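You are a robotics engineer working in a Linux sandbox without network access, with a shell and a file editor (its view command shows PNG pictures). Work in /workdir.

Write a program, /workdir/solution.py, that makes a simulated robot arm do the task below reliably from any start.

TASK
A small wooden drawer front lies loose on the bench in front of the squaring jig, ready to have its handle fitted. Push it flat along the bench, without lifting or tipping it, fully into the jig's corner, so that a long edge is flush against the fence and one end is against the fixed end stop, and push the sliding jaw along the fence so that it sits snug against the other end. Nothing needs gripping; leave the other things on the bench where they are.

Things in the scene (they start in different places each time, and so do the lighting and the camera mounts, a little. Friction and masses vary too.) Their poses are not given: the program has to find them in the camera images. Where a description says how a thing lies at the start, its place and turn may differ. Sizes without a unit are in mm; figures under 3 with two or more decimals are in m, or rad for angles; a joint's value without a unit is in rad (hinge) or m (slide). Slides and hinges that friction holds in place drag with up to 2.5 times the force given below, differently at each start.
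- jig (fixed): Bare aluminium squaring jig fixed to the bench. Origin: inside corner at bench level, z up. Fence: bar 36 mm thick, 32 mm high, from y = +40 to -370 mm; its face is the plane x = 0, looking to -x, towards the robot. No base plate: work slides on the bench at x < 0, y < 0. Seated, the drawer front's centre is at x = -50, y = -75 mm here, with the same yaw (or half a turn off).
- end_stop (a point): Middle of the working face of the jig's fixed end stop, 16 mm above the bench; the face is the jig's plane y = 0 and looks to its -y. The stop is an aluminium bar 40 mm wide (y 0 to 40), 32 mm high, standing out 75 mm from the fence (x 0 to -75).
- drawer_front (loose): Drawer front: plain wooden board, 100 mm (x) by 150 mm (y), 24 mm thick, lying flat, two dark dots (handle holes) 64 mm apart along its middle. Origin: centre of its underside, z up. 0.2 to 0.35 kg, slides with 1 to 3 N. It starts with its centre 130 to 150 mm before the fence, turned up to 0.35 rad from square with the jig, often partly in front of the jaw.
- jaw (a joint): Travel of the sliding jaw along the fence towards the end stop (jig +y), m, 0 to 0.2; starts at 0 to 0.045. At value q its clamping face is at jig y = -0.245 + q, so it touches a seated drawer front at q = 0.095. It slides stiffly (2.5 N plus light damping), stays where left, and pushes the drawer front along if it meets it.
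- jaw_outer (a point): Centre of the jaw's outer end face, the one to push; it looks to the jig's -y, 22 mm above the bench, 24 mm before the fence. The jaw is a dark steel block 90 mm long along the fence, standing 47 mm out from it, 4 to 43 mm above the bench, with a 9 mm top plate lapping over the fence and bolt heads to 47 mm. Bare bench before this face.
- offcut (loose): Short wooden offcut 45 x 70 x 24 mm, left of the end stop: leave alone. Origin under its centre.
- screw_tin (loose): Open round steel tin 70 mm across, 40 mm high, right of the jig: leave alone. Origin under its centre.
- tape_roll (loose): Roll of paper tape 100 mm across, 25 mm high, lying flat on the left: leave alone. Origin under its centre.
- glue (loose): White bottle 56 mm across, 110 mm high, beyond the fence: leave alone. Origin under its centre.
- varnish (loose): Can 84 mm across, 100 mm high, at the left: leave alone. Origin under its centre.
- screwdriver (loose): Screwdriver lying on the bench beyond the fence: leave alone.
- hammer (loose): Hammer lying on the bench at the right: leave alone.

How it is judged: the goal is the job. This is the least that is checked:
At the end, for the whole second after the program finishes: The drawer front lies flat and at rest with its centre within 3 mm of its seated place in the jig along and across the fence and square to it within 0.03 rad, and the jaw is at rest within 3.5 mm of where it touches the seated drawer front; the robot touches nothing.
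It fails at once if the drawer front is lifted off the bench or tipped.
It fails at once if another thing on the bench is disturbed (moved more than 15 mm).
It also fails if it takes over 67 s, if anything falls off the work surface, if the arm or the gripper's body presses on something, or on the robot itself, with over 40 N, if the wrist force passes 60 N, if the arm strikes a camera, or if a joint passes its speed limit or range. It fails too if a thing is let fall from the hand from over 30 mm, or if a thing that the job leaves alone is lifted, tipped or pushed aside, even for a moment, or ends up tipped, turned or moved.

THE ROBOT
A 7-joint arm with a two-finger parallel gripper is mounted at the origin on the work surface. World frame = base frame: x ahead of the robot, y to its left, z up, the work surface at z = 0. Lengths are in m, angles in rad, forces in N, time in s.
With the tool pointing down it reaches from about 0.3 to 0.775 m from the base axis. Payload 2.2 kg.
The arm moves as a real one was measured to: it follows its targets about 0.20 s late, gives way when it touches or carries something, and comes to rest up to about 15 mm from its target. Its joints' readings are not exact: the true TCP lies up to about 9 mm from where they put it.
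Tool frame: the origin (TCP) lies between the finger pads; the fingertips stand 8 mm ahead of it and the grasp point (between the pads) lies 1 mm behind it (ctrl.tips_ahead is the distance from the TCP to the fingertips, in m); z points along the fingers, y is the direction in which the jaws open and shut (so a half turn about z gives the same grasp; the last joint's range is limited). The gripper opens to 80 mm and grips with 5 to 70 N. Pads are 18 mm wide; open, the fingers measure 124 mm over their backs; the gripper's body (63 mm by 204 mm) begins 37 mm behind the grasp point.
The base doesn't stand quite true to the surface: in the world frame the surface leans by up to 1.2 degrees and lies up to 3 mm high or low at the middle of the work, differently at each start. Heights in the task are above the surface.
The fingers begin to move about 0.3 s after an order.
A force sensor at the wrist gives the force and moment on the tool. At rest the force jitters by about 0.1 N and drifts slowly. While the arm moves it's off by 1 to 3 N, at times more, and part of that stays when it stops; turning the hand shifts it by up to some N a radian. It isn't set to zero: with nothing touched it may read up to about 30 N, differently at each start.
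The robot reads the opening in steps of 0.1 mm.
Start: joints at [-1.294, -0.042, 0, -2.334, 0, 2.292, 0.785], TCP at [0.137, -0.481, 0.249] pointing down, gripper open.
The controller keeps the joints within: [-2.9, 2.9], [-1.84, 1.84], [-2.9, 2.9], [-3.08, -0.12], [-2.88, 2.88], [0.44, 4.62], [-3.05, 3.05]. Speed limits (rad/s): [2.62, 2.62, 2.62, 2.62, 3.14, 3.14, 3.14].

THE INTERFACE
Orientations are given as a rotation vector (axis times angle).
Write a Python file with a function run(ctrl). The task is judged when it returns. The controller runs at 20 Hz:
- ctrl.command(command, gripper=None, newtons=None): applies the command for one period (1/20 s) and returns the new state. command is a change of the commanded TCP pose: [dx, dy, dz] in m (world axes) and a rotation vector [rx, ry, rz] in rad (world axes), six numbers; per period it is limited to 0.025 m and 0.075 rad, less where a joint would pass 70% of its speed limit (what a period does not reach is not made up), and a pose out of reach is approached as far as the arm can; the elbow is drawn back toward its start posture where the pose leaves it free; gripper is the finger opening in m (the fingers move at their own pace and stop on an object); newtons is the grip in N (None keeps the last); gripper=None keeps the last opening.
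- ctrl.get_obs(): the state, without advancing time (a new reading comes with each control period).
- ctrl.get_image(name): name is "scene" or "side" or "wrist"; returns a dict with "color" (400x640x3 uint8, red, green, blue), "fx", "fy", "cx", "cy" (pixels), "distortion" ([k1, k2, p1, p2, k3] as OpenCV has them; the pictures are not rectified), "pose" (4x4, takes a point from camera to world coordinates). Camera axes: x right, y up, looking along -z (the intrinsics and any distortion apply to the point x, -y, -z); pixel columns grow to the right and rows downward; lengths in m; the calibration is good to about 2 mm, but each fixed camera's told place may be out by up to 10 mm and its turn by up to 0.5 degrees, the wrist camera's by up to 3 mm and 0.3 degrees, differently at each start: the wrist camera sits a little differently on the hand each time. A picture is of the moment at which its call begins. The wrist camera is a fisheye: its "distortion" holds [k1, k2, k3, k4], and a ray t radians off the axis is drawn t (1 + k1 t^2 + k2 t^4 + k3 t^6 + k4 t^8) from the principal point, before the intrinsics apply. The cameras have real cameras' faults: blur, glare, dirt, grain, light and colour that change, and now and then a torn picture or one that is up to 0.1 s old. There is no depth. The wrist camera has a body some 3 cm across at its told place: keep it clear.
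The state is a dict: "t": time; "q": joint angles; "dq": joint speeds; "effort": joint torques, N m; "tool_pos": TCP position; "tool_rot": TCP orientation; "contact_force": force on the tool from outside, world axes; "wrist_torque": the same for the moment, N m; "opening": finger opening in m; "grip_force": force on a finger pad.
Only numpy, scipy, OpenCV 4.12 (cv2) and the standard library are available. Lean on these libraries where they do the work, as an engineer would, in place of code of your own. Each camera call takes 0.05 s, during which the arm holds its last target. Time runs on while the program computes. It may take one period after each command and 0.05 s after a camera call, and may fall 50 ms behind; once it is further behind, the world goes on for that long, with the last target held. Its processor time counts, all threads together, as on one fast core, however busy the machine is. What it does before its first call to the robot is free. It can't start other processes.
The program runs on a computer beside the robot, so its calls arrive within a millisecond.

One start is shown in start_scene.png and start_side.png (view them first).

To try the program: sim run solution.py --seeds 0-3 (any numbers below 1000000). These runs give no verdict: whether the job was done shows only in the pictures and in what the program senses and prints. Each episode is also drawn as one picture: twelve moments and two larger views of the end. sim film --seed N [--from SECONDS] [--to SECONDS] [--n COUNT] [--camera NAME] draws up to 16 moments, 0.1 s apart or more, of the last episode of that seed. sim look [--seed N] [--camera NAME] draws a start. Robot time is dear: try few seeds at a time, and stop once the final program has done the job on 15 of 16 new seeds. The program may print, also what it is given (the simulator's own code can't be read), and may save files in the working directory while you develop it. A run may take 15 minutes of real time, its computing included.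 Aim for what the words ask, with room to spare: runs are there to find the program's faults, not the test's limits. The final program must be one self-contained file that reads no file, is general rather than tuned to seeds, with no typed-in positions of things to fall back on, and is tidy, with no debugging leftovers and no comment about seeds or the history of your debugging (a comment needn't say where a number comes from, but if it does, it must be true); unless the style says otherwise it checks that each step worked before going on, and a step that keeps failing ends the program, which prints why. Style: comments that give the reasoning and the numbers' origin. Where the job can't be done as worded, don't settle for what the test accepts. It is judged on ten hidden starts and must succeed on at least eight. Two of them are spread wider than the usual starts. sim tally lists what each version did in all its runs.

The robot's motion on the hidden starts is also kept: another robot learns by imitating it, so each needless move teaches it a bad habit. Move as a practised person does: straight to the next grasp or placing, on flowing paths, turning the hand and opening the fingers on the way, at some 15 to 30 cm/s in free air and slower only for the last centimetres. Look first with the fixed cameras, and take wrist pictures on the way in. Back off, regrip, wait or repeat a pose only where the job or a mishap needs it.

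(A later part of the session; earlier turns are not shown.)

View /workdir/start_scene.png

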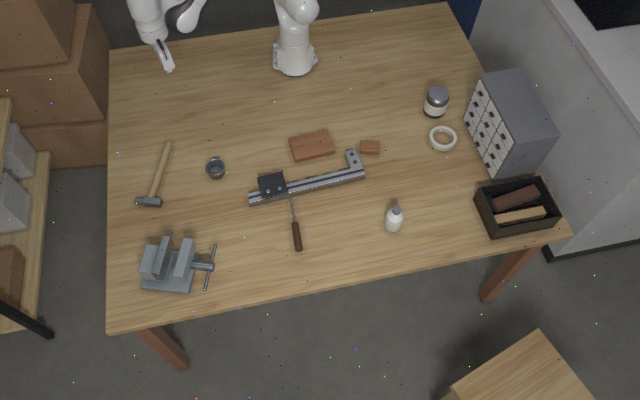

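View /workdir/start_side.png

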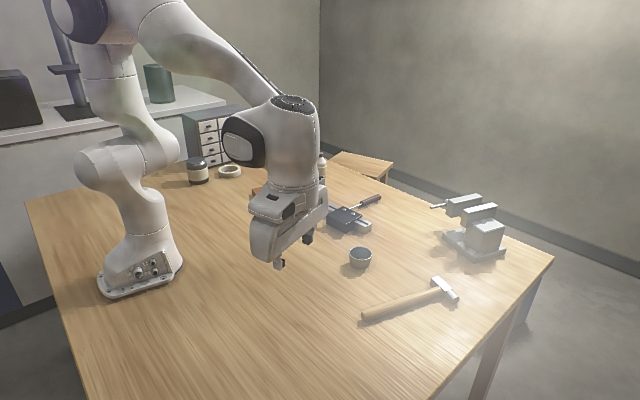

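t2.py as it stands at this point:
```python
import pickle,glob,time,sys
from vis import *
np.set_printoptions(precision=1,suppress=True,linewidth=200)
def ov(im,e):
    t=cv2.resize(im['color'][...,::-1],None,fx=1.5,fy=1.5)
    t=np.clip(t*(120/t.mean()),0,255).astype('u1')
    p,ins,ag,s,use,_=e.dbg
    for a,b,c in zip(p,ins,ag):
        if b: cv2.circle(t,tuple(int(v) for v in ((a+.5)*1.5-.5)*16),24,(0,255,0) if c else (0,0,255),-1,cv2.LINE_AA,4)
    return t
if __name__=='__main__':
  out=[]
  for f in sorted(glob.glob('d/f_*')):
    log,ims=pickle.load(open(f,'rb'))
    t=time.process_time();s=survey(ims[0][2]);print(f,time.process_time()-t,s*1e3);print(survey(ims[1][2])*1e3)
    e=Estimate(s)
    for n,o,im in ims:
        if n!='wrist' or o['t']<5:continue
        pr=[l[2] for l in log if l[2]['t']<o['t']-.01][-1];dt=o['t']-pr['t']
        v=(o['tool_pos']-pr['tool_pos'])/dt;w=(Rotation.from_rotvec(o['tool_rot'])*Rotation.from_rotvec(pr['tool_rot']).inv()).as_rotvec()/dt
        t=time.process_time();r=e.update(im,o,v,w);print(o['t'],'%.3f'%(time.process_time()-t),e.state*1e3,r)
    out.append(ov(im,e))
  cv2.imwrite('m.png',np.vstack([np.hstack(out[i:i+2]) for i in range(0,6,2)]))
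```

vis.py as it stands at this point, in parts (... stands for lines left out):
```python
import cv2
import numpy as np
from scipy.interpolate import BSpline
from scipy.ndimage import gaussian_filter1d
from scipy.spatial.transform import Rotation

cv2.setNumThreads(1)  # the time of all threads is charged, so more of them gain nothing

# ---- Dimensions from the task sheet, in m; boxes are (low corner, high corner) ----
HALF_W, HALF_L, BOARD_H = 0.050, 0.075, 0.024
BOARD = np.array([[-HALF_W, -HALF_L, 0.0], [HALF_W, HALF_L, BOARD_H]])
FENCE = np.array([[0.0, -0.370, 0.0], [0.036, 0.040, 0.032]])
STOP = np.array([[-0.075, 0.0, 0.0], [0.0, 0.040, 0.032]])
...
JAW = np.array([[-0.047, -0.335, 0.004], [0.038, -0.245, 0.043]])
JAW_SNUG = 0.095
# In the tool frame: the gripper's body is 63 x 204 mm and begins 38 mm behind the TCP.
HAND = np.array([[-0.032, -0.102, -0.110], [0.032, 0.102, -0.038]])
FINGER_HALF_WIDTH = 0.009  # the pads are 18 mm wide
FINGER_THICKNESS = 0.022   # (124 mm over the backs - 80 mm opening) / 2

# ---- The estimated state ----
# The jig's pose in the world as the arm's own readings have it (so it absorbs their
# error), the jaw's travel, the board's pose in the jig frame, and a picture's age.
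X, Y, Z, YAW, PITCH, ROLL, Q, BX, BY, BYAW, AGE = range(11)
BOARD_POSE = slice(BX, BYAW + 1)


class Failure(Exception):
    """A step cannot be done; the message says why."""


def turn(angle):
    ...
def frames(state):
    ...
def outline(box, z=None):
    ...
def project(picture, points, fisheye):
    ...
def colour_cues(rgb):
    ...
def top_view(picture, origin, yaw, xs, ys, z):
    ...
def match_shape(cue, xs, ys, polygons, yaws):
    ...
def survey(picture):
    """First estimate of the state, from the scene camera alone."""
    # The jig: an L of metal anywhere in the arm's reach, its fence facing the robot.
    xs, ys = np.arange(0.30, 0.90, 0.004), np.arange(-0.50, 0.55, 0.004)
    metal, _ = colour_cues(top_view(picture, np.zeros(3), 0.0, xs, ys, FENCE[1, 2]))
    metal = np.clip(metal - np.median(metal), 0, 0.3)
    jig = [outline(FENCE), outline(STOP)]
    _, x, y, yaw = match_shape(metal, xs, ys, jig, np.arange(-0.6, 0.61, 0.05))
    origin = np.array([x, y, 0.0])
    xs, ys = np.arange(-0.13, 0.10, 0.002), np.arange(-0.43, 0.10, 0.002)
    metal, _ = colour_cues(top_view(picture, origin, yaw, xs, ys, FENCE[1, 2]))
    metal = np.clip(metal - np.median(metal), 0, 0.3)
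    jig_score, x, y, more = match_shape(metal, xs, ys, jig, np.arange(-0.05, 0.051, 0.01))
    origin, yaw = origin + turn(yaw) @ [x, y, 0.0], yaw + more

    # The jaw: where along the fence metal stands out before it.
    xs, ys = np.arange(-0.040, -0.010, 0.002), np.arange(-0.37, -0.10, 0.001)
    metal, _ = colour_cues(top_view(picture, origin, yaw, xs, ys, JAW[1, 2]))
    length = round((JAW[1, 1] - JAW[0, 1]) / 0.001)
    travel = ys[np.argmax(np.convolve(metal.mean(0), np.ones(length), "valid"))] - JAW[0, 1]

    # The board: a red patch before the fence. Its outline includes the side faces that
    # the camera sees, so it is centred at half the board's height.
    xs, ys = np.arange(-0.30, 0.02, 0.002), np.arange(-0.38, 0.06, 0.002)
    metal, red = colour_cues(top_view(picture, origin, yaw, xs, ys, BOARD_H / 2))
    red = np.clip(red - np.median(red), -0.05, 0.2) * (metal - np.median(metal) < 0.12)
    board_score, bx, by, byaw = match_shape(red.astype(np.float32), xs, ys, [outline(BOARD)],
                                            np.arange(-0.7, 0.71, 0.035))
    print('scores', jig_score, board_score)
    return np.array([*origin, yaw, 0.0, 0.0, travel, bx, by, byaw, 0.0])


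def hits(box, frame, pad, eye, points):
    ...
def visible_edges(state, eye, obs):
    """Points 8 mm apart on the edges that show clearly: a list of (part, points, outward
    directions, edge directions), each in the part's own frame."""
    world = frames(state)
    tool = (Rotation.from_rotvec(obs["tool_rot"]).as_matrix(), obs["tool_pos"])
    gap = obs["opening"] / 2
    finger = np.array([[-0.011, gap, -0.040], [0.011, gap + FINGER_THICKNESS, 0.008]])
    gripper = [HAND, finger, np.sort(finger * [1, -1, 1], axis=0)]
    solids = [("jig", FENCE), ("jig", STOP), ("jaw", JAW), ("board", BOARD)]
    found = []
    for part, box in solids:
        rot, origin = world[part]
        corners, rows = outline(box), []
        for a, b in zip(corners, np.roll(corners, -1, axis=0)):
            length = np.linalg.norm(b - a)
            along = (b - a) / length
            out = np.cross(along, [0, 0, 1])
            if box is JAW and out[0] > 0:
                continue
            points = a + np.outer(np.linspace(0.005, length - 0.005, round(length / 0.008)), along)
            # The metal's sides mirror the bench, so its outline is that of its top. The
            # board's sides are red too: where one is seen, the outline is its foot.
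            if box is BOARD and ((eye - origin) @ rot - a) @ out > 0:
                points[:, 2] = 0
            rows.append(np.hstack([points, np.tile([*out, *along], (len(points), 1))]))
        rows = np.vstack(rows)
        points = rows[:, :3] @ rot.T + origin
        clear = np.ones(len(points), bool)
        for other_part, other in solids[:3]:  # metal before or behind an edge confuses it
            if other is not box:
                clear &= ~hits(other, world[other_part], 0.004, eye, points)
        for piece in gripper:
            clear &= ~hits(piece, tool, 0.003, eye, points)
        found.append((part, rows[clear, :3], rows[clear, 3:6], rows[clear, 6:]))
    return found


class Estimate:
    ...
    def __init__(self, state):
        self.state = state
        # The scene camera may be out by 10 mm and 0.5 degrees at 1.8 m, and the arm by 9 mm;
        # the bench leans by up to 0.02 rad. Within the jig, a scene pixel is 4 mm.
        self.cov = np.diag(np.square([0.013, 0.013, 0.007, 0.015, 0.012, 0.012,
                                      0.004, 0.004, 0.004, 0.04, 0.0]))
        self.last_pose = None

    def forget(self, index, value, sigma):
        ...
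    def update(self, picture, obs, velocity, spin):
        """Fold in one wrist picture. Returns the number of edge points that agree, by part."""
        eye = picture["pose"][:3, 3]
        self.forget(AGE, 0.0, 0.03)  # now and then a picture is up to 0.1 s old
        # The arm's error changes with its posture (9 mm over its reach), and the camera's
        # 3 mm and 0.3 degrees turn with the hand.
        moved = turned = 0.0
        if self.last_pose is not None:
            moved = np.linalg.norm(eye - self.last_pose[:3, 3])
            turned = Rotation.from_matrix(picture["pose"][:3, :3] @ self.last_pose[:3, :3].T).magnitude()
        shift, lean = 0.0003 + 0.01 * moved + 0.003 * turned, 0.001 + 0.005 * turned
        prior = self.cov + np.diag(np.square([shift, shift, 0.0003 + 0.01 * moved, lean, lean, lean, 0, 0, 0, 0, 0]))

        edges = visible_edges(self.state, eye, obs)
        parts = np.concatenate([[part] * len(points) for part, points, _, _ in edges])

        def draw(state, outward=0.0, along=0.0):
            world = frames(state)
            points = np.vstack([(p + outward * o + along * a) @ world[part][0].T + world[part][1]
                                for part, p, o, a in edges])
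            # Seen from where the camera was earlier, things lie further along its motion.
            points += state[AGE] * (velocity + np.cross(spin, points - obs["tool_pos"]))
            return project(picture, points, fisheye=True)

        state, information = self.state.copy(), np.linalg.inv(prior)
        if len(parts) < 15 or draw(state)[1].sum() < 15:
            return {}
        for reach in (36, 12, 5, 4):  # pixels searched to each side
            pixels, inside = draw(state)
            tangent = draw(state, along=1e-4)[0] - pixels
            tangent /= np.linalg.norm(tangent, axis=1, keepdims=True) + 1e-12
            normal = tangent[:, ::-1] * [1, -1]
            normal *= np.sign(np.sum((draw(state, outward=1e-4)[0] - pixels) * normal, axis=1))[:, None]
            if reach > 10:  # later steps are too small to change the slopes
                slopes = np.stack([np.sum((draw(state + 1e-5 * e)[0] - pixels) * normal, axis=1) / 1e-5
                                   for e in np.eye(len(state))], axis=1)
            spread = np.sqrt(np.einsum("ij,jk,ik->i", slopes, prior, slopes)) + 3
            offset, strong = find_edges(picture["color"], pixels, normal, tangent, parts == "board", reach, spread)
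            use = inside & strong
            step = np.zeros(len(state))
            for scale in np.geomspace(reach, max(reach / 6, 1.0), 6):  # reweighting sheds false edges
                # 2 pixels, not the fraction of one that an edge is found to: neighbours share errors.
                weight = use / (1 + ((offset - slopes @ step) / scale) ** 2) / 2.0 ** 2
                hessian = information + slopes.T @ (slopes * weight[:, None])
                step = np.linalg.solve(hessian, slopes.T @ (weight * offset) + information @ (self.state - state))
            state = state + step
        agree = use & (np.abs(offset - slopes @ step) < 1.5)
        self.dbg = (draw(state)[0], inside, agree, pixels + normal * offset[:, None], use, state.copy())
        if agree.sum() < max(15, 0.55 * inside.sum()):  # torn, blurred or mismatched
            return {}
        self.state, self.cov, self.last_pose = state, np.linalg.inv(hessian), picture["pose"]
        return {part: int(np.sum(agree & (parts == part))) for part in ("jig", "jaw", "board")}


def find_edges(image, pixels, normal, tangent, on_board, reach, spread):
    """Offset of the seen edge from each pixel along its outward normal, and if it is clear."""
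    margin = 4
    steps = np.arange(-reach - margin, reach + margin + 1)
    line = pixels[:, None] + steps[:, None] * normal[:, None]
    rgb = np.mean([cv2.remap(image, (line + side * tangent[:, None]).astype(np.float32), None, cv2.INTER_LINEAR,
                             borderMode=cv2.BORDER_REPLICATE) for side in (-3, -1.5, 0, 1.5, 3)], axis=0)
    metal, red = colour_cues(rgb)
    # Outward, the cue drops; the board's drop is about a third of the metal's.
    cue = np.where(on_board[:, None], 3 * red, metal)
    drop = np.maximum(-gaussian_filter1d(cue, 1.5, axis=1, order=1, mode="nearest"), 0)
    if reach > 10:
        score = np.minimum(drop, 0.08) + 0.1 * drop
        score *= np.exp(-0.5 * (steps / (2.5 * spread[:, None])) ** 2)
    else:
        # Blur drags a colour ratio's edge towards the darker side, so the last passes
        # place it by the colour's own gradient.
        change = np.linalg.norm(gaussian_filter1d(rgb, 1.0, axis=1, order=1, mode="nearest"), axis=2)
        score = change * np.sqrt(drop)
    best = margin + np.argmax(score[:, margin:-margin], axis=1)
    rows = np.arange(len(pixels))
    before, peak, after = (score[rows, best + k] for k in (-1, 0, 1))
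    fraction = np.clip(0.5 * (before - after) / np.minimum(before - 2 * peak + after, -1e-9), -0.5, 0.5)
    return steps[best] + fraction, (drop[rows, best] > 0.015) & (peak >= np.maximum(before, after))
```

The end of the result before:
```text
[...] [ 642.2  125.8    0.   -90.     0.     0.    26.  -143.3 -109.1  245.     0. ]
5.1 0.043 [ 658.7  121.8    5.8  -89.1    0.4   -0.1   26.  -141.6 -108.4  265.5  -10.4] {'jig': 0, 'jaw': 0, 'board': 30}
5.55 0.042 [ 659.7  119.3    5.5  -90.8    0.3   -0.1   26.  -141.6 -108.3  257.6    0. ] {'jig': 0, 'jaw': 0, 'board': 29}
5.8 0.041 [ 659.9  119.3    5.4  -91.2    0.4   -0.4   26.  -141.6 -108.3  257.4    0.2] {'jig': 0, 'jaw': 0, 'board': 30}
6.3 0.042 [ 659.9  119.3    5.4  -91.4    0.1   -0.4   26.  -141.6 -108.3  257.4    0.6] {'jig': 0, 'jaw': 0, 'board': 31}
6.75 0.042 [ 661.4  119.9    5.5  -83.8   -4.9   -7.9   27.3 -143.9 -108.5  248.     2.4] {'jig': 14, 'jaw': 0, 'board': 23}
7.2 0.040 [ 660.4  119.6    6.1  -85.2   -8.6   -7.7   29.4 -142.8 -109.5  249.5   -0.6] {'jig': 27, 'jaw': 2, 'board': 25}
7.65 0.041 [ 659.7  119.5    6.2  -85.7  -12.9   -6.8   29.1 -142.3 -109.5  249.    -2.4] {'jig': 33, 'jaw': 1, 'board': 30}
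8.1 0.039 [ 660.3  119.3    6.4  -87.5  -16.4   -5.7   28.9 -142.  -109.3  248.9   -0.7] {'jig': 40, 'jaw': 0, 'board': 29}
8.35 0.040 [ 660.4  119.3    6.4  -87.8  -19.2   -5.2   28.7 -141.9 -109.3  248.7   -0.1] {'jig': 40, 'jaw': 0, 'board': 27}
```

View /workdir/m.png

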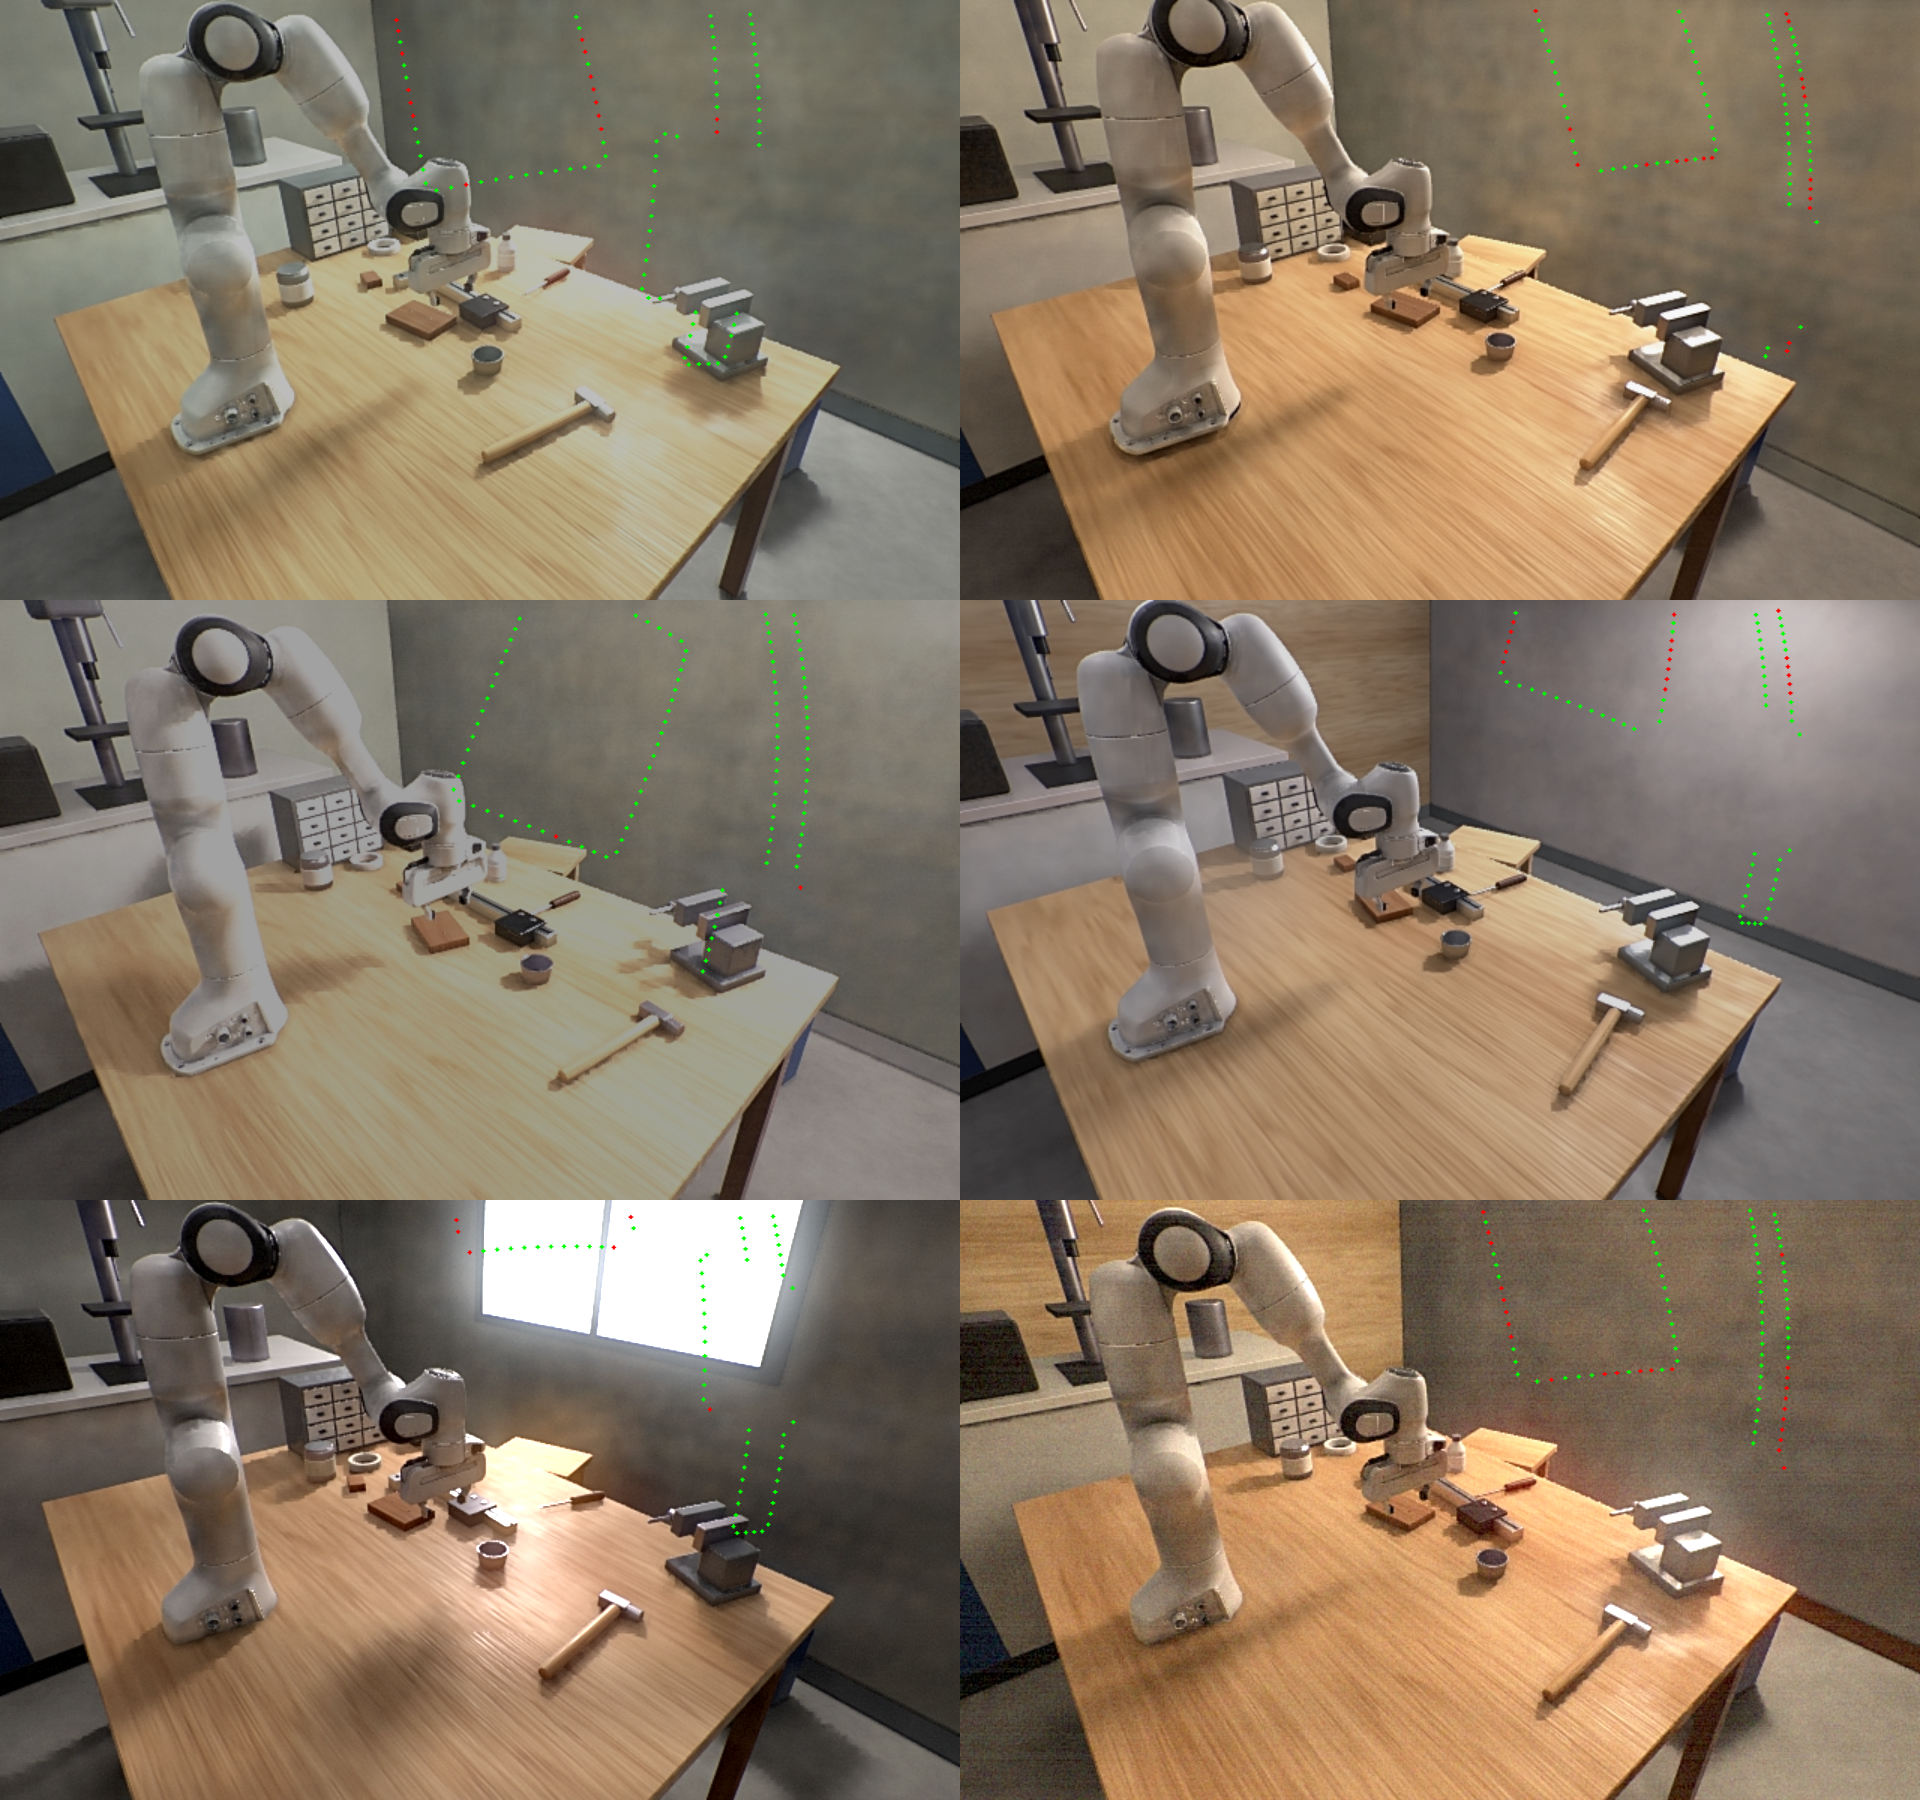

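```bash
cd /workdir; sed -i 's/    out.append(ov(im,e))/    out.append(ov(ims[-2][2],e)[:900,900:1860])/; s/fx=1.5,fy=1.5/fx=3,fy=3/; s/\*1.5-.5/*3-.5/' t2.py; sed -i 's/for i in range(0,6,2)/for i in range(0,4,2)/' t2.py; OMP_NUM_THREADS=1 python3 t2.py >/dev/null
```

View /workdir/m.png

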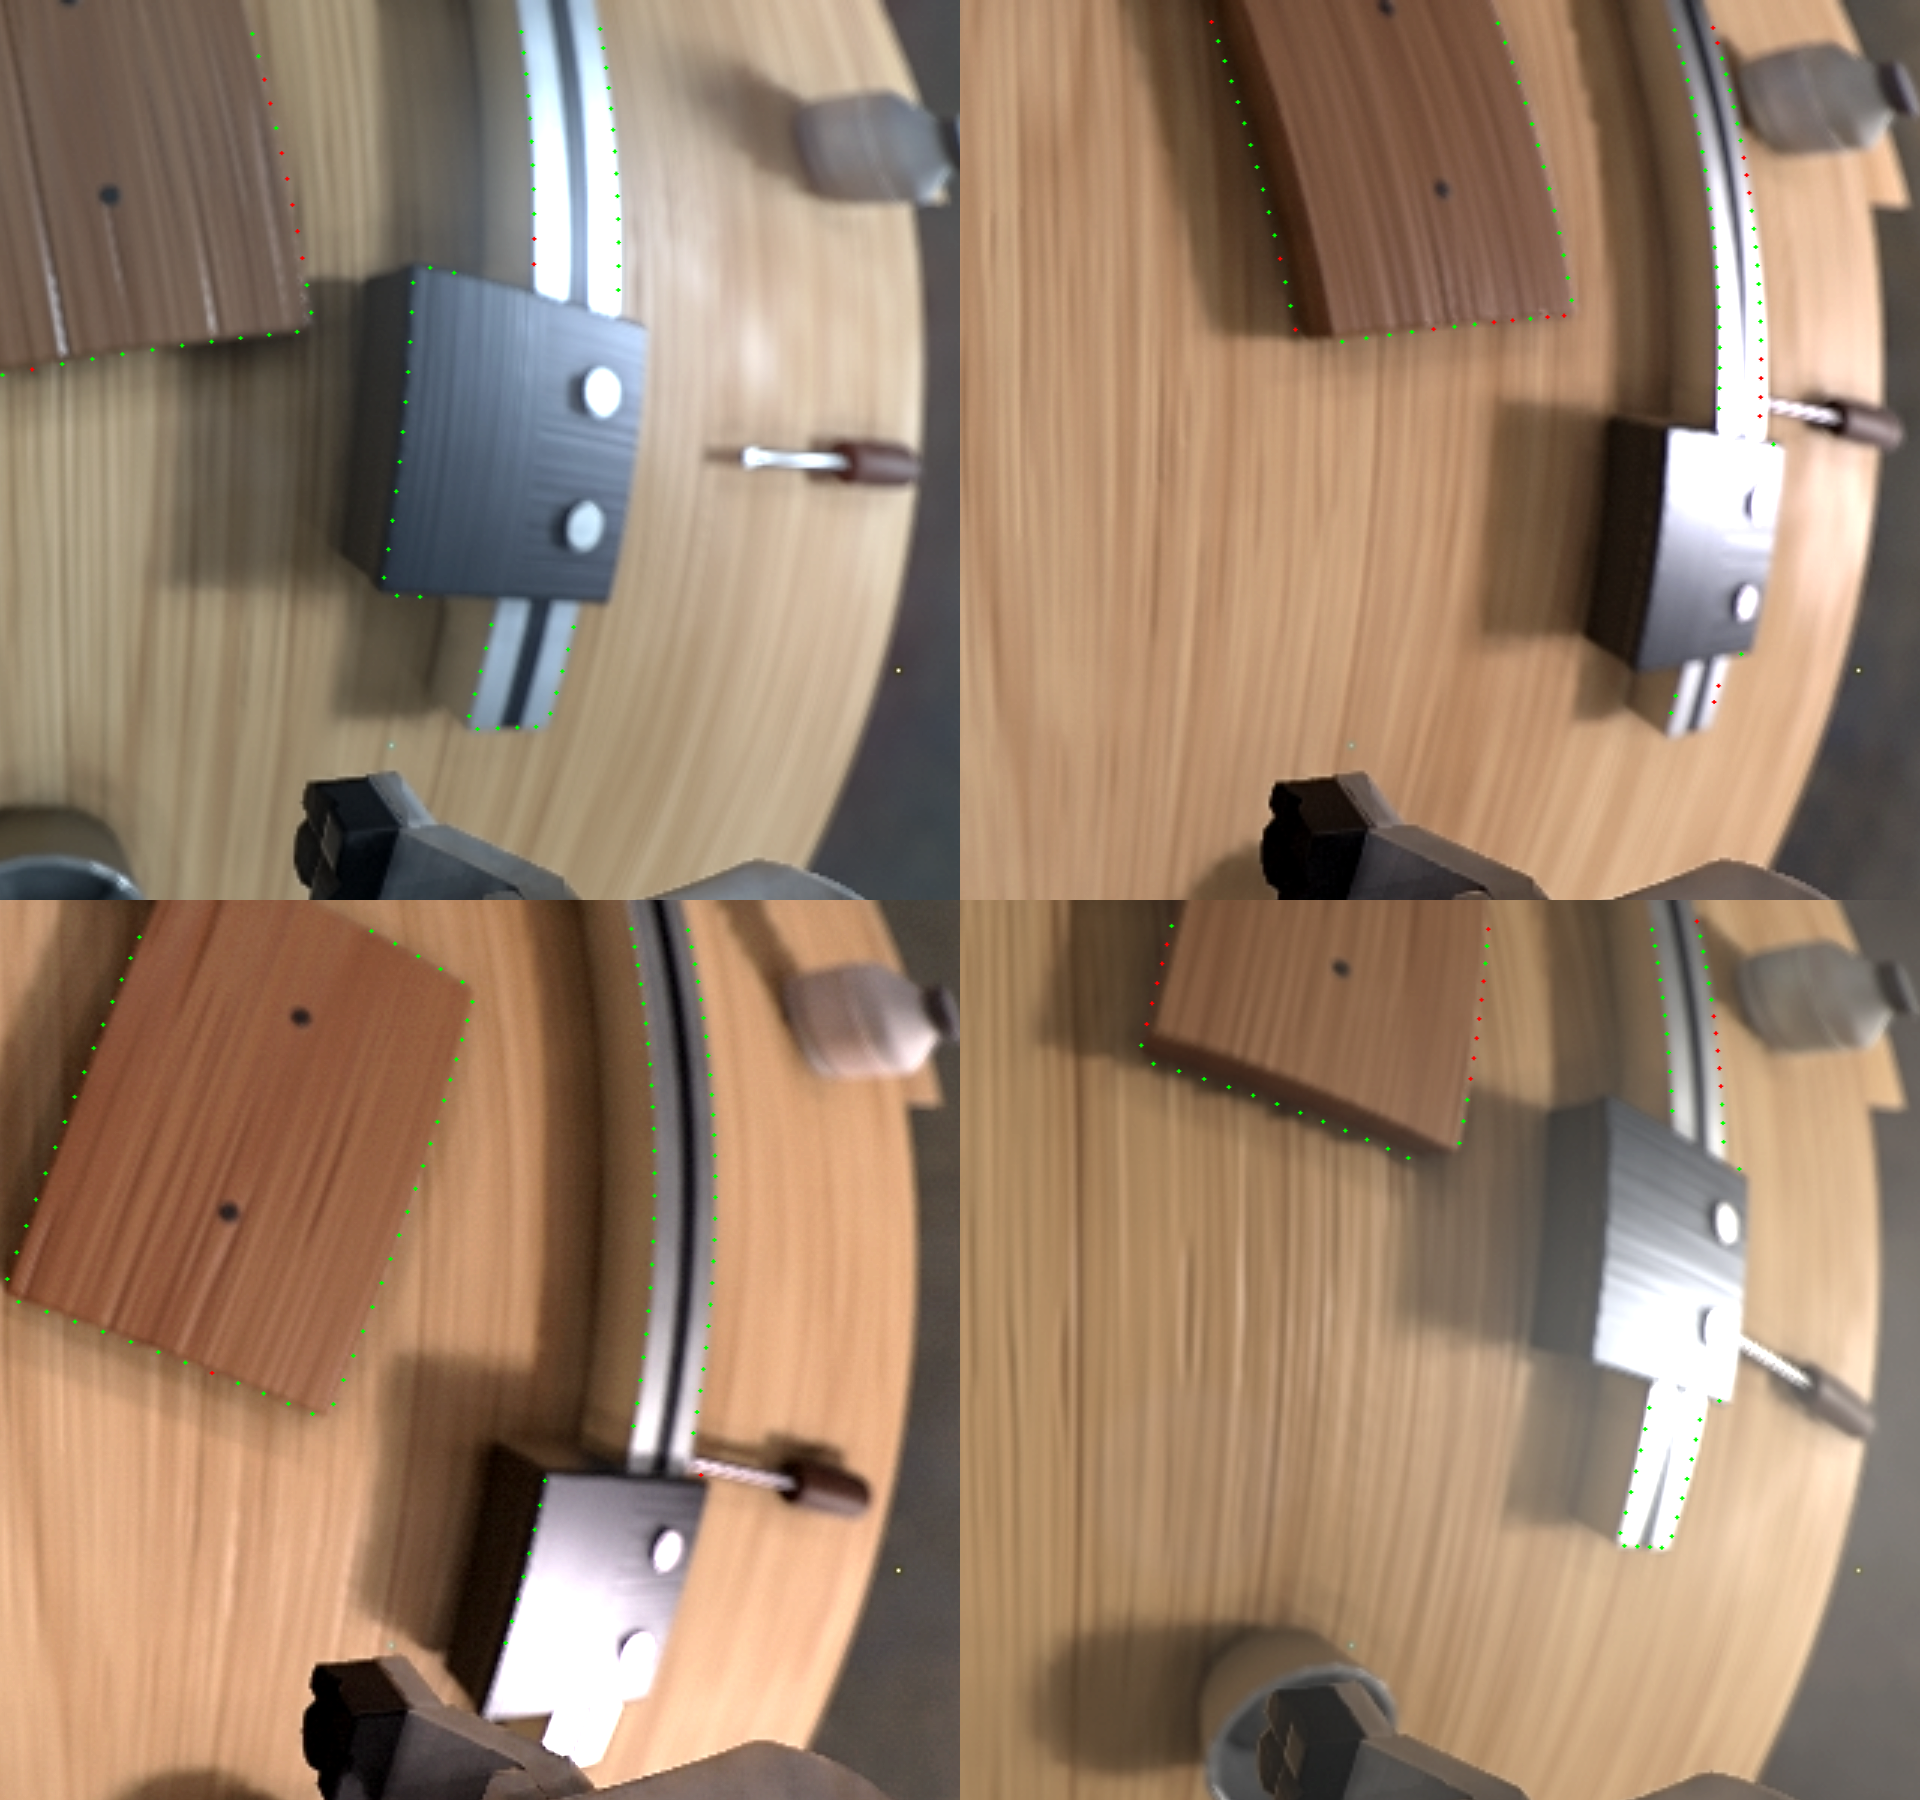

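```bash
cd /workdir; python3 - <<'E'
s=open('vis.py').read()
s=s.replace("""# error), the jaw's travel, the board's pose in the jig frame, and a picture's age.
X, Y, Z, YAW, PITCH, ROLL, Q, BX, BY, BYAW, AGE = range(11)
""","""# error), the jaw's travel, and the board's pose in the jig frame. Three more entries
# belong to one picture: its age, and the pixels by which glare swells metal and board.
X, Y, Z, YAW, PITCH, ROLL, Q, BX, BY, BYAW, AGE, METAL_SWELL, BOARD_SWELL = range(13)
""")
s=s.replace("byaw, 0.0])","byaw, 0.0, 0.0, 0.0])").replace("0.04, 0.0]))","0.04, 0.0, 0.0, 0.0]))")
s=s.replace("""        self.forget(AGE, 0.0, 0.03)  # now and then a picture is up to 0.1 s old
""","""        # Now and then a picture is up to 0.1 s old; glare shifts an edge by about a pixel.
        self.forget([AGE, METAL_SWELL, BOARD_SWELL], 0.0, [0.03, 1.5, 1.0])
""")
s=s.replace("prior = self.cov + np.diag(np.square([shift, shift, 0.0003 + 0.01 * moved, lean, lean, lean, 0, 0, 0, 0, 0]))",
"prior = self.cov.copy()\n        prior[:Q, :Q] += np.diag(np.square([shift, shift, 0.0003 + 0.01 * moved, lean, lean, lean]))")
s=s.replace("""            if reach > 10:  # later steps are too small to change the slopes
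                slopes = np.stack([np.sum((draw(state + 1e-5 * e)[0] - pixels) * normal, axis=1) / 1e-5
                                   for e in np.eye(len(state))], axis=1)
""","""            if reach > 10:  # later steps are too small to change the slopes
                slopes = np.column_stack([np.sum((draw(state + 1e-5 * e)[0] - pixels) * normal, axis=1) / 1e-5
                                          for e in np.eye(len(state))[:METAL_SWELL]] + [~on_board, on_board])
            pixels = pixels + normal * (slopes[:, METAL_SWELL:] @ state[METAL_SWELL:])[:, None]
""")
s=s.replace('tangent, parts == "board", reach','tangent, on_board, reach')
s=s.replace("""for part, points, _, _ in edges])
""","""for part, points, _, _ in edges])
        on_board = parts == "board"
""")
s=s.replace("""            if other is not box:
                clear &= ~hits(other, world[other_part], 0.004, eye, points)
""","""            if other is box:
                continue
            if box is JAW:  # nothing stands above it, and the fence's side does not look like metal
                other = outline(other)[[0, 2]]
            clear &= ~hits(other, world[other_part], 0.004, eye, points)
""")
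open('vis.py','w').write(s)
E
sed -i 's/e.state\*1e3,r/e.state[:11]*1e3,e.state[11:],r/' t2.py;  OMP_NUM_THREADS=1 python3 t2.py | grep -E '^(d/|5.8|8.35)'
cat > mot.py <<'E'


# ======================================================================================
# Moving
# ======================================================================================

PERIOD = 0.05
LAG = 0.20            # the arm follows its target this late
YAW_ARM = 0.20        # m of path that a radian of turn counts for: 1.25 rad/s at full speed
FREE_SPEED = 0.25     # m/s through free air
PUSH_SPEED = 0.06     # m/s behind a sliding part, slow enough that it never coasts
TOUCH_SPEED = 0.02    # m/s over the last millimetres before a hard stop
ACCELERATION = 0.45   # m/s^2


def hand_down(yaw):
    """The tool pointing down, with its x axis (the camera's side) towards yaw."""
    return Rotation.from_euler("ZX", [yaw, np.pi])


def curve(points):
    """Dense samples of the smooth curve that the control points (x, y, z, yaw) span."""
    degree = min(3, len(points) - 1)
    knots = np.r_[np.zeros(degree), np.linspace(0, 1, len(points) - degree + 1), np.ones(degree)]
    return BSpline(knots, np.array(points), degree)(np.linspace(0, 1, 80))


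class Arm:
    """Follows paths of fingertip poses (x, y, z, yaw), taking wrist pictures on the way."""

    def __init__(self, ctrl):
        self.ctrl = ctrl
        self.estimate = Estimate(survey(ctrl.get_image("scene")))
        self.steady = self.estimate.state.copy()  # the estimate, smoothed for steering by
        self.obs = self.before = ctrl.get_obs()
        self.sent = self.obs["tool_pos"].copy(), Rotation.from_rotvec(self.obs["tool_rot"])
        axis = self.sent[1].apply([1, 0, 0])
        self.goal = np.r_[self.tips(), np.arctan2(axis[1], axis[0])]
        self.history = [(self.obs["t"], self.goal)]
        self.trim = np.zeros(6)
        self.opening = None
        self.seen = Counter()
        self.next_picture = 0.0

    def tips(self):
        """Measured place of the point between the fingertips."""
        return self.obs["tool_pos"] + Rotation.from_rotvec(self.obs["tool_rot"]).apply([0, 0, self.ctrl.tips_ahead])

    def to_world(self, poses):
        """Poses (x, y, z, yaw) from the jig frame to the world."""
        poses = np.atleast_2d(poses)
        rot, origin = frames(self.steady)["jig"]
        return np.column_stack([poses[:, :3] @ rot.T + origin, poses[:, 3] + self.steady[YAW]])

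    def in_jig(self, point):
        rot, origin = frames(self.steady)["jig"]
        return (point - origin) @ rot

    def step(self, goal, yielding=None):
        """One control period towards the goal. Joint friction leaves the arm up to 15 mm off
        its target, so the error against the goal of LAG ago is fed back, except along
        `yielding`, where it is the contact that holds the hand back."""
        times, goals = zip(*self.history[-12:])
        due = np.array([np.interp(self.obs["t"] - LAG, times, column) for column in np.transpose(goals)])
        error = np.r_[due[:3] - self.tips(),
                      (hand_down(due[3]) * Rotation.from_rotvec(self.obs["tool_rot"]).inv()).as_rotvec()]
        if yielding is not None:
            error[:3] -= yielding * (error[:3] @ yielding)
        limit = np.repeat([0.02, 0.06], 3)
        self.trim = np.clip(self.trim + 3.0 * PERIOD * error, -limit, limit)  # 3/s: well damped at this lag
        correction = self.trim + 0.5 * error
        position = goal[:3] + [0, 0, self.ctrl.tips_ahead] + correction[:3]
        rotation = Rotation.from_rotvec(correction[3:]) * hand_down(goal[3])
        shift, swing = position - self.sent[0], (rotation * self.sent[1].inv()).as_rotvec()
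        # Keep within the controller's limits per period, so that `sent` stays its true target.
        shift *= min(1.0, 0.024 / (np.linalg.norm(shift) + 1e-12))
        swing *= min(1.0, 0.074 / (np.linalg.norm(swing) + 1e-12))
        self.sent = self.sent[0] + shift, Rotation.from_rotvec(swing) * self.sent[1]
        self.history.append((self.obs["t"], goal))
        self.goal, self.before = goal, self.obs
        self.obs = self.ctrl.command(np.r_[shift, swing], gripper=self.opening, newtons=40)
        self.steady += 0.25 * (self.estimate.state - self.steady)

    def look(self):
        """Take a wrist picture, four a second at most, unless the hand turns so fast that it blurs."""
        obs, dt = self.obs, self.obs["t"] - self.before["t"]
        if obs["t"] < self.next_picture or dt <= 0:
            return
        velocity = (obs["tool_pos"] - self.before["tool_pos"]) / dt
        spin = (Rotation.from_rotvec(obs["tool_rot"]) * Rotation.from_rotvec(self.before["tool_rot"]).inv()).as_rotvec() / dt
        self.next_picture = obs["t"] + 0.24
        self.seen.update(self.estimate.update(self.ctrl.get_image("wrist"), obs, velocity, spin))
        self.obs = self.ctrl.get_obs()

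    def follow(self, route, speed, look_from=None, yielding=None, slow_last=0.0):
        """Generator: runs along route(), which is asked afresh each period so that it bends
        to the newest estimate, and yields the distance left after each period."""
        index, pace, clock = 0.0, 0.0, self.obs["t"] - PERIOD
        while True:
            path = route()
            nodes = np.arange(len(path))
            run_up = np.r_[0, np.cumsum(np.linalg.norm(np.diff(path, axis=0) * [1, 1, 1, YAW_ARM], axis=1) + 1e-9)]
            done = np.interp(index, nodes, run_up)
            dt, clock = min(self.obs["t"] - clock, 2 * PERIOD), self.obs["t"]
            # Braking is gentler than starting, since it ends near things.
            braking = np.sqrt(TOUCH_SPEED ** 2 + ACCELERATION * max(run_up[-1] - slow_last - done, 0))
            pace = min(speed, pace + ACCELERATION * dt, braking)
            done = min(done + pace * dt, run_up[-1])
            index = np.interp(done, run_up, nodes)
            self.step(np.array([np.interp(index, nodes, column) for column in path.T]), yielding)
            yield run_up[-1] - done
            if done >= run_up[-1]:
                return
            if look_from is not None and look_from <= done / run_up[-1]:
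                self.look()

    def travel(self, waypoints, look_from=0.0):
        """Fly a smooth curve from here by waypoints() (jig frame), and stop if it meets anything."""
        start, force = self.goal, self.obs["contact_force"]
        for _ in self.follow(lambda: curve([start, *self.to_world(waypoints())]), FREE_SPEED, look_from):
            # The reading wanders with the hand's turn, so compare it with its recent past.
            jolt = self.obs["contact_force"] - force
            force = force + 0.1 * jolt
            if np.linalg.norm(jolt) > 12:
                raise Failure("the hand met something in free air")

    def settle(self, waypoint):
        """Let the late arm reach the waypoint to 2.5 mm; it is usually there within its lag."""
        for _ in range(30):
            goal = self.to_world(waypoint())[0]
            if np.linalg.norm(goal[:3] - self.tips()) < 0.0025:
                return
            self.step(goal)
            self.look()
        if np.linalg.norm(goal[:3] - self.tips()) > 0.005:
            raise Failure("the fingers do not reach their place behind the part")


# ======================================================================================
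# The job
# ======================================================================================

PUSH_HEIGHT = 0.012   # fingertips at half the board's height: equal room above and below
CLEAR_HEIGHT = 0.075  # fingertips well over the jaw (47 mm) and the tin (40 mm)
STANDOFF = 0.014      # room between fingers and part on the way down
SPREAD = 0.068        # opening at which both fingertips still bear on the 100 mm end
STOP_GAP = 0.012      # room left to the end stop while the board passes its tip
TURN_RADIUS = 0.22
JAW_OPENING = 0.003
JAW_REACH = 0.016


def board_extent(state):
    """The board's corners in the jig frame (x, y)."""
    return (outline(BOARD) @ turn(state[BYAW]).T)[:, :2] + state[BX:BY + 1]


def behind(board, side, gap=0.0):
    """Hand pose with both fingers `gap` behind the board, facing along the board's own
    direction `side` (0: pushing its long edge; pi/2: pushing its end)."""
    x, y, yaw = board
    back = (HALF_L if side else HALF_W) + FINGER_HALF_WIDTH + gap
    return np.array([x - back * np.cos(yaw + side), y - back * np.sin(yaw + side), PUSH_HEIGHT, yaw + side])


def raised(pose, z):
    return np.array([pose[0], pose[1], z, pose[3]])


def board_track(board, side, distance):
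    """Board poses each 2 mm of a push. Two fingers steer it like a cart: it runs along its
    own axis, and is turned square with the jig no faster than TURN_RADIUS allows."""
    run = np.linspace(0, distance, max(round(distance / 0.002), 2))
    yaw = np.sign(board[2]) * np.maximum(abs(board[2]) - run / TURN_RADIUS, 0)
    xy = cumulative_trapezoid([np.cos(yaw + side), np.sin(yaw + side)], run, initial=0)
    return np.column_stack([xy.T + board[:2], yaw])


class Job:
    def __init__(self, ctrl):
        self.arm = Arm(ctrl)
        self.estimate = self.arm.estimate
        self.leaving = []  # waypoints that take the fingers clear of what they last pushed

    def approach(self, target, via, opening, needs, look_from=0.0):
        """In one curve: leave the last contact, cross over, and come down at target()."""
        arm, leaving = self.arm, self.leaving
        arm.opening = opening
        arm.seen.clear()
        arm.travel(lambda: [*leaving, *via(), raised(target(), 0.05), target()], look_from)
        arm.settle(target)
        self.leaving = []

    def push(self, path, heading, until, resisted=None):
        """Push along the path (jig frame) until the fingertips have come `until` along the
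        heading or, given `resisted`, until from there on a hard stop is felt."""
        arm = self.arm
        direction = frames(arm.steady)["jig"][0] @ heading
        route = np.vstack([arm.goal, arm.to_world(path)])
        zero, sliding = arm.obs["contact_force"], []
        slow = path[-1, :3] @ heading - until + 0.003 if resisted else 0.0
        felt = False
        for _ in arm.follow(lambda: route, PUSH_SPEED, yielding=direction, slow_last=slow):
            force = (zero - arm.obs["contact_force"]) @ direction
            to_go = until - arm.in_jig(arm.tips()) @ heading
            if to_go > 0.006:
                sliding.append(force)
            level = np.median(sliding[-8:]) if sliding else 0.0
            felt = force > 22 or (resisted is not None and to_go < 0.006 and force > level + resisted)
            if felt or (resisted is None and to_go < LAG * PUSH_SPEED / 2):
                break
        print('push: t %.2f to_go %.1f force %.1f level %.1f felt %s' % (arm.obs['t'], to_go * 1e3, force, level, felt))
        # Unload and draw back level: fingers that rose while pressing would lift the board.
        here = np.r_[arm.in_jig(arm.tips()), arm.goal[3] - arm.steady[YAW]]
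        back = np.r_[heading, 0.0]
        self.leaving = [here - 0.012 * back, here - 0.020 * back, raised(here - 0.020 * back, CLEAR_HEIGHT)]
        return felt, here

    def line_up(self):
        """Push the board's end along the fence until it lies before the gap between jaw and stop."""
        arm, side = self.arm, np.pi / 2
        target = lambda: behind(arm.steady[BOARD_POSE], side, STANDOFF)
        self.approach(target, lambda: [raised(target(), 0.20) - [0.03, 0.06, 0, 0], raised(target(), 0.13)], SPREAD, "board", 0.55)
        track = board_track(arm.steady[BOARD_POSE], side, 0.25)
        lead = track[:, 1] + HALF_L * np.cos(track[:, 2]) + HALF_W * np.abs(np.sin(track[:, 2]))
        last = np.searchsorted(lead, -STOP_GAP)
        path = np.array([behind(pose, side) for pose in track[:last + 8]])
        felt, here = self.push(path, np.array([0.0, 1.0, 0.0]), path[last, 1])
        self.estimate.forget(BOARD_POSE, track[last], [0.006, 0.004, 0.06])
        if felt:
            raise Failure("the board jammed on its way along the fence")

    def seat(self):
        """Push the long edge home, bearing towards the end stop once the board is past its tip."""
        arm = self.arm
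        target = lambda: behind(arm.steady[BOARD_POSE], 0.0, STANDOFF)
        self.approach(target, lambda: [raised(target(), 0.10) - [0, 0.04, 0, -0.2], raised(target(), 0.10)], SPREAD, "board")
        board = arm.steady[BOARD_POSE]
        track = board_track(board, 0.0, -HALF_W - board[0] + 0.03)
        past_tip = max(STOP[0, 0] - HALF_W + 0.010, board[0])
        sideways = np.clip(-HALF_L + 0.004 - track[-1, 1], 0, 0.4 * (-HALF_W - past_tip))
        track[:, 1] += sideways * np.clip((track[:, 0] - past_tip) / (-HALF_W - past_tip), 0, 1)
        path = np.array([behind(pose, 0.0) for pose in track])
        felt, here = self.push(path, np.array([1.0, 0.0, 0.0]), -2 * HALF_W - FINGER_HALF_WIDTH, resisted=6.0)
        self.estimate.forget(BOARD_POSE, [min(here[0] + FINGER_HALF_WIDTH + HALF_W, -HALF_W), min(here[1], -HALF_L), 0.0], [0.003, 0.005, 0.03])

    def close_jaw(self):
        """Push the jaw home with the back of the closed fingers."""
        arm = self.arm
        def at(travel):
            return np.array([-0.027, JAW[0, 1] + travel - JAW_REACH, 0.016, 0.0])
        target = lambda: at(arm.steady[Q] - STANDOFF)
        self.approach(target, lambda: [raised(target(), 0.10) + [-0.05, 0.06, 0, 0], raised(target(), 0.10)], JAW_OPENING, "jaw")
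        path = np.linspace(at(arm.steady[Q]), at(JAW_SNUG + 0.035), 40)
        felt, here = self.push(path, np.array([0.0, 1.0, 0.0]), at(JAW_SNUG)[1], resisted=7.0)
        self.estimate.forget(Q, here[1] - at(0)[1], 0.004)
        self.estimate.forget(BOARD_POSE, [self.estimate.state[BX], -HALF_L, 0.0], [0.003, 0.004, 0.03])

    def inspect(self):
        arm, leaving = self.arm, self.leaving
        arm.seen.clear()
        view = np.array([-0.07, -0.17, 0.12, 0.0])
        arm.travel(lambda: [*leaving, view])
        arm.settle(lambda: view)
        self.leaving = []


def run(ctrl):
    job = Job(ctrl)
    def show(name):
        print(name, '%.2f' % job.arm.obs['t'], (job.estimate.state[:10] * 1e3).round(1).tolist(), dict(job.arm.seen))
    show('survey')
    job.line_up(); show('lined')
    job.seat(); show('seat')
    job.close_jaw(); show('jaw')
    job.inspect(); show('end')
E
cat > rec.py <<'E'

import pickle, os, traceback
_run = run
_upd = Estimate.update
_LOG = {'cmd': [], 'upd': [], 'scene': []}
def _u(self, picture, obs, velocity, spin):
    s0, c0, lp = self.state.copy(), self.cov.copy(), self.last_pose
    self.dbg = None
    r = _upd(self, picture, obs, velocity, spin)
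    _LOG['upd'].append(dict(im=picture, o=obs, v=velocity, w=spin, s0=s0, c0=c0, lp=lp, s=self.state.copy(), c=self.cov, r=r, dbg=self.dbg))
    return r
Estimate.update = _u
_st = Arm.step
def _s(self, goal, yielding=None):
    _st(self, goal, yielding)
    _LOG['cmd'].append((self.obs, goal, self.sent[0], self.steady.copy(), yielding is not None))
Arm.step = _s
_sv = survey
def survey(p):
    _LOG['scene'].append(p); return _sv(p)
def run(ctrl):
    try:
        _run(ctrl)
    except Exception:
        print(traceback.format_exc())
    _LOG['end'] = [ctrl.get_image(n) for n in ('wrist', 'scene')]
    k = int(abs(_LOG['scene'][0]['pose'][0, 3]) * 1e5)
    pickle.dump(_LOG, open('/workdir/d/r_%d.pkl' % k, 'wb')); print('log', k)
E
sed -i 's/^import cv2/from collections import Counter\n\nimport cv2/; s/^from scipy.interpolate/from scipy.integrate import cumulative_trapezoid\nfrom scipy.interpolate/' vis.py
cat vis.py mot.py rec.py > dev.py; sim run dev.py --seeds 2
```

```text
d/f_142866.pkl 0.23875140000000017 [ 556.4  217.4    0.   -40.     0.     0.    10.  -131.3 -187.1  245.     0.     0.     0. ]
5.8 0.050 [ 577.5  204.1    6.8  -57.5   -9.    12.1   11.6 -132.8 -190.6  208.    -0.1] [ 0.2 -0.5] {'jig': 19, 'jaw': 11, 'board': 54}
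8.35 0.038 [ 576.6  199.2    8.6  -52.7  -36.1   15.6   14.1 -132.5 -188.4  208.     0.1] [ 0.1 -0.7] {'jig': 38, 'jaw': 19, 'board': 26}
d/f_143824.pkl 0.21079740000000013 [ 679.9  182.     0.    40.     0.     0.     7.  -137.7 -141.4  175.     0.     0.     0. ]
5.8 0.045 [ 680.8  182.2    1.4   35.2   -2.     4.2    7.  -140.2 -142.1  181.4   -0. ] [ 0.  -0.1] {'jig': 0, 'jaw': 0, 'board': 22}
8.35 0.042 [ 685.   177.8    4.2   36.5  -29.    -0.7    5.9 -144.3 -140.1  175.8   -0.1] [ 0.4 -0.5] {'jig': 42, 'jaw': 19, 'board': 34}
d/f_145787.pkl 0.20623217999999977 [ 616.8  125.4    0.   -30.     0.     0.     3.  -139.3 -150.4 -350.     0.     0.     0. ]
5.8 0.047 [ 630.5  128.7    3.9  -36.5   -1.9    5.8    3.  -142.8 -149.9 -330.7    0.3] [-0.1 -0.3] {'jig': 2, 'jaw': 0, 'board': 35}
8.35 0.040 [ 629.1  126.6    5.4  -43.2  -22.6   11.2    2.9 -141.1 -148.2 -322.9   -0. ] [-0.  -0.9] {'jig': 50, 'jaw': 13, 'board': 48}
d/f_146192.pkl 0.22255328000000052 [ 666.2  246.1    0.   -80.     0.     0.    28.  -131.7 -169.4 -175.     0.     0.     0. ]
5.8 0.044 [ 672.5  233.9    5.1  -77.7   -4.3    6.    28.  -132.5 -174.6 -188.4    0.5] [-0.2 -0.5] {'jig': 1, 'jaw': 0, 'board': 33}
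8.35 0.045 [ 676.3  223.9    8.   -82.2  -34.6   12.6   27.7 -133.6 -169.7 -176.1   -0.1] [ 0.1 -1.1] {'jig': 37, 'jaw': 16, 'board': 29}
d/f_147274.pkl 0.20847223899999978 [ 592.   228.3    0.   -10.     0.     0.    42.  -137.7 -123.4  175.     0.     0.     0. ]
5.8 0.044 [ 598.4  226.9    6.2  -18.9    2.1    5.5   42.  -139.  -124.7  125.     0.1] [ 0.2 -0. ] {'jig': 15, 'jaw': 0, 'board': 61}
8.35 0.045 [ 597.7  221.7    7.8  -16.3  -17.8    1.1   45.  -137.8 -122.6  124.2    0. ] [ 0.2 -0.7] {'jig': 32, 'jaw': 19, 'board': 14}
d/f_148209.pkl 0.22732386000000027 [ 642.2  125.8    0.   -90.     0.     0.    26.  -143.2 -108.1  280.     0.     0.     0. ]
5.8 0.043 [ 659.8  119.6    4.8  -90.2    1.7   -1.2   26.  -141.6 -108.4  258.3    0.2] [ 0. -0.] {'jig': 0, 'jaw': 0, 'board': 29}
8.35 0.044 [ 662.5  118.     5.   -88.3   -8.2   -4.6   28.7 -143.8 -108.2  248.8   -0.1] [ 0.6 -0.5] {'jig': 45, 'jaw': 13, 'board': 30}
seed 2: ran (11.75 s)
  peaks (forces smoothed over 0.04 s; joint_speed as a share of its limit): {'wrist_N': 22.83, 'joint_speed': 0.53}
  printed:
    scores 0.21460004150867462 0.051694922149181366
    survey 0.05 [666.2, 246.1, 0.0, -80.0, 0.0, 0.0, 28.0, -131.7, -169.4, -175.0] {}
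    push: t 7.70 to_go 5.8 force 1.4 level 1.8 felt False
    lined 7.70 [679.4, 226.4, 5.0, -108.5, -40.3, -9.2, 27.1, -134.2, -85.7, -0.0] {'jig': 215, 'jaw': 69, 'board': 343}
    Traceback (most recent call last):
      File "/workdir/dev.py", line 600, in run
        _run(ctrl)
        ~~~~^^^^^^
      File "/workdir/dev.py", line 575, in run
        job.seat(); show('seat')
        ~~~~~~~~^^
      File "/workdir/dev.py", line 538, in seat
        self.approach(target, lambda: [raised(target(), 0.10) - [0, 0.04, 0, -0.2], raised(target(), 0.10)], SPREAD, "board")
        ~~~~~~~~~~~~~^^^^^^^^^^^^^^^^^^^^^^^^^^^^^^^^^^^^^^^^^^^^^^^^^^^^^^^^^^^^^^^^^^^^^^^^^^^^^^^^^^^^^^^^^^^^^^^^^^^^^^^^
      File "/workdir/dev.py", line 491, in approach
        arm.travel(lambda: [*leaving, *via(), raised(target(), 0.05), target()], look_from)
        ~~~~~~~~~~^^^^^^^^^^^^^^^^^^^^^^^^^^^^^^^^^^^^^^^^^^^^^^^^^^^^^^^^^^^^^^^^^^^^^^^^^
      File "/workdir/dev.py", line 426, in travel
        raise Failure("the hand met something in free air")
    program.Failure: the hand met something in free air
    
    log 146192
seed 2 drawn, picture: /workdir/pics/film_9_2.png
1 run
```

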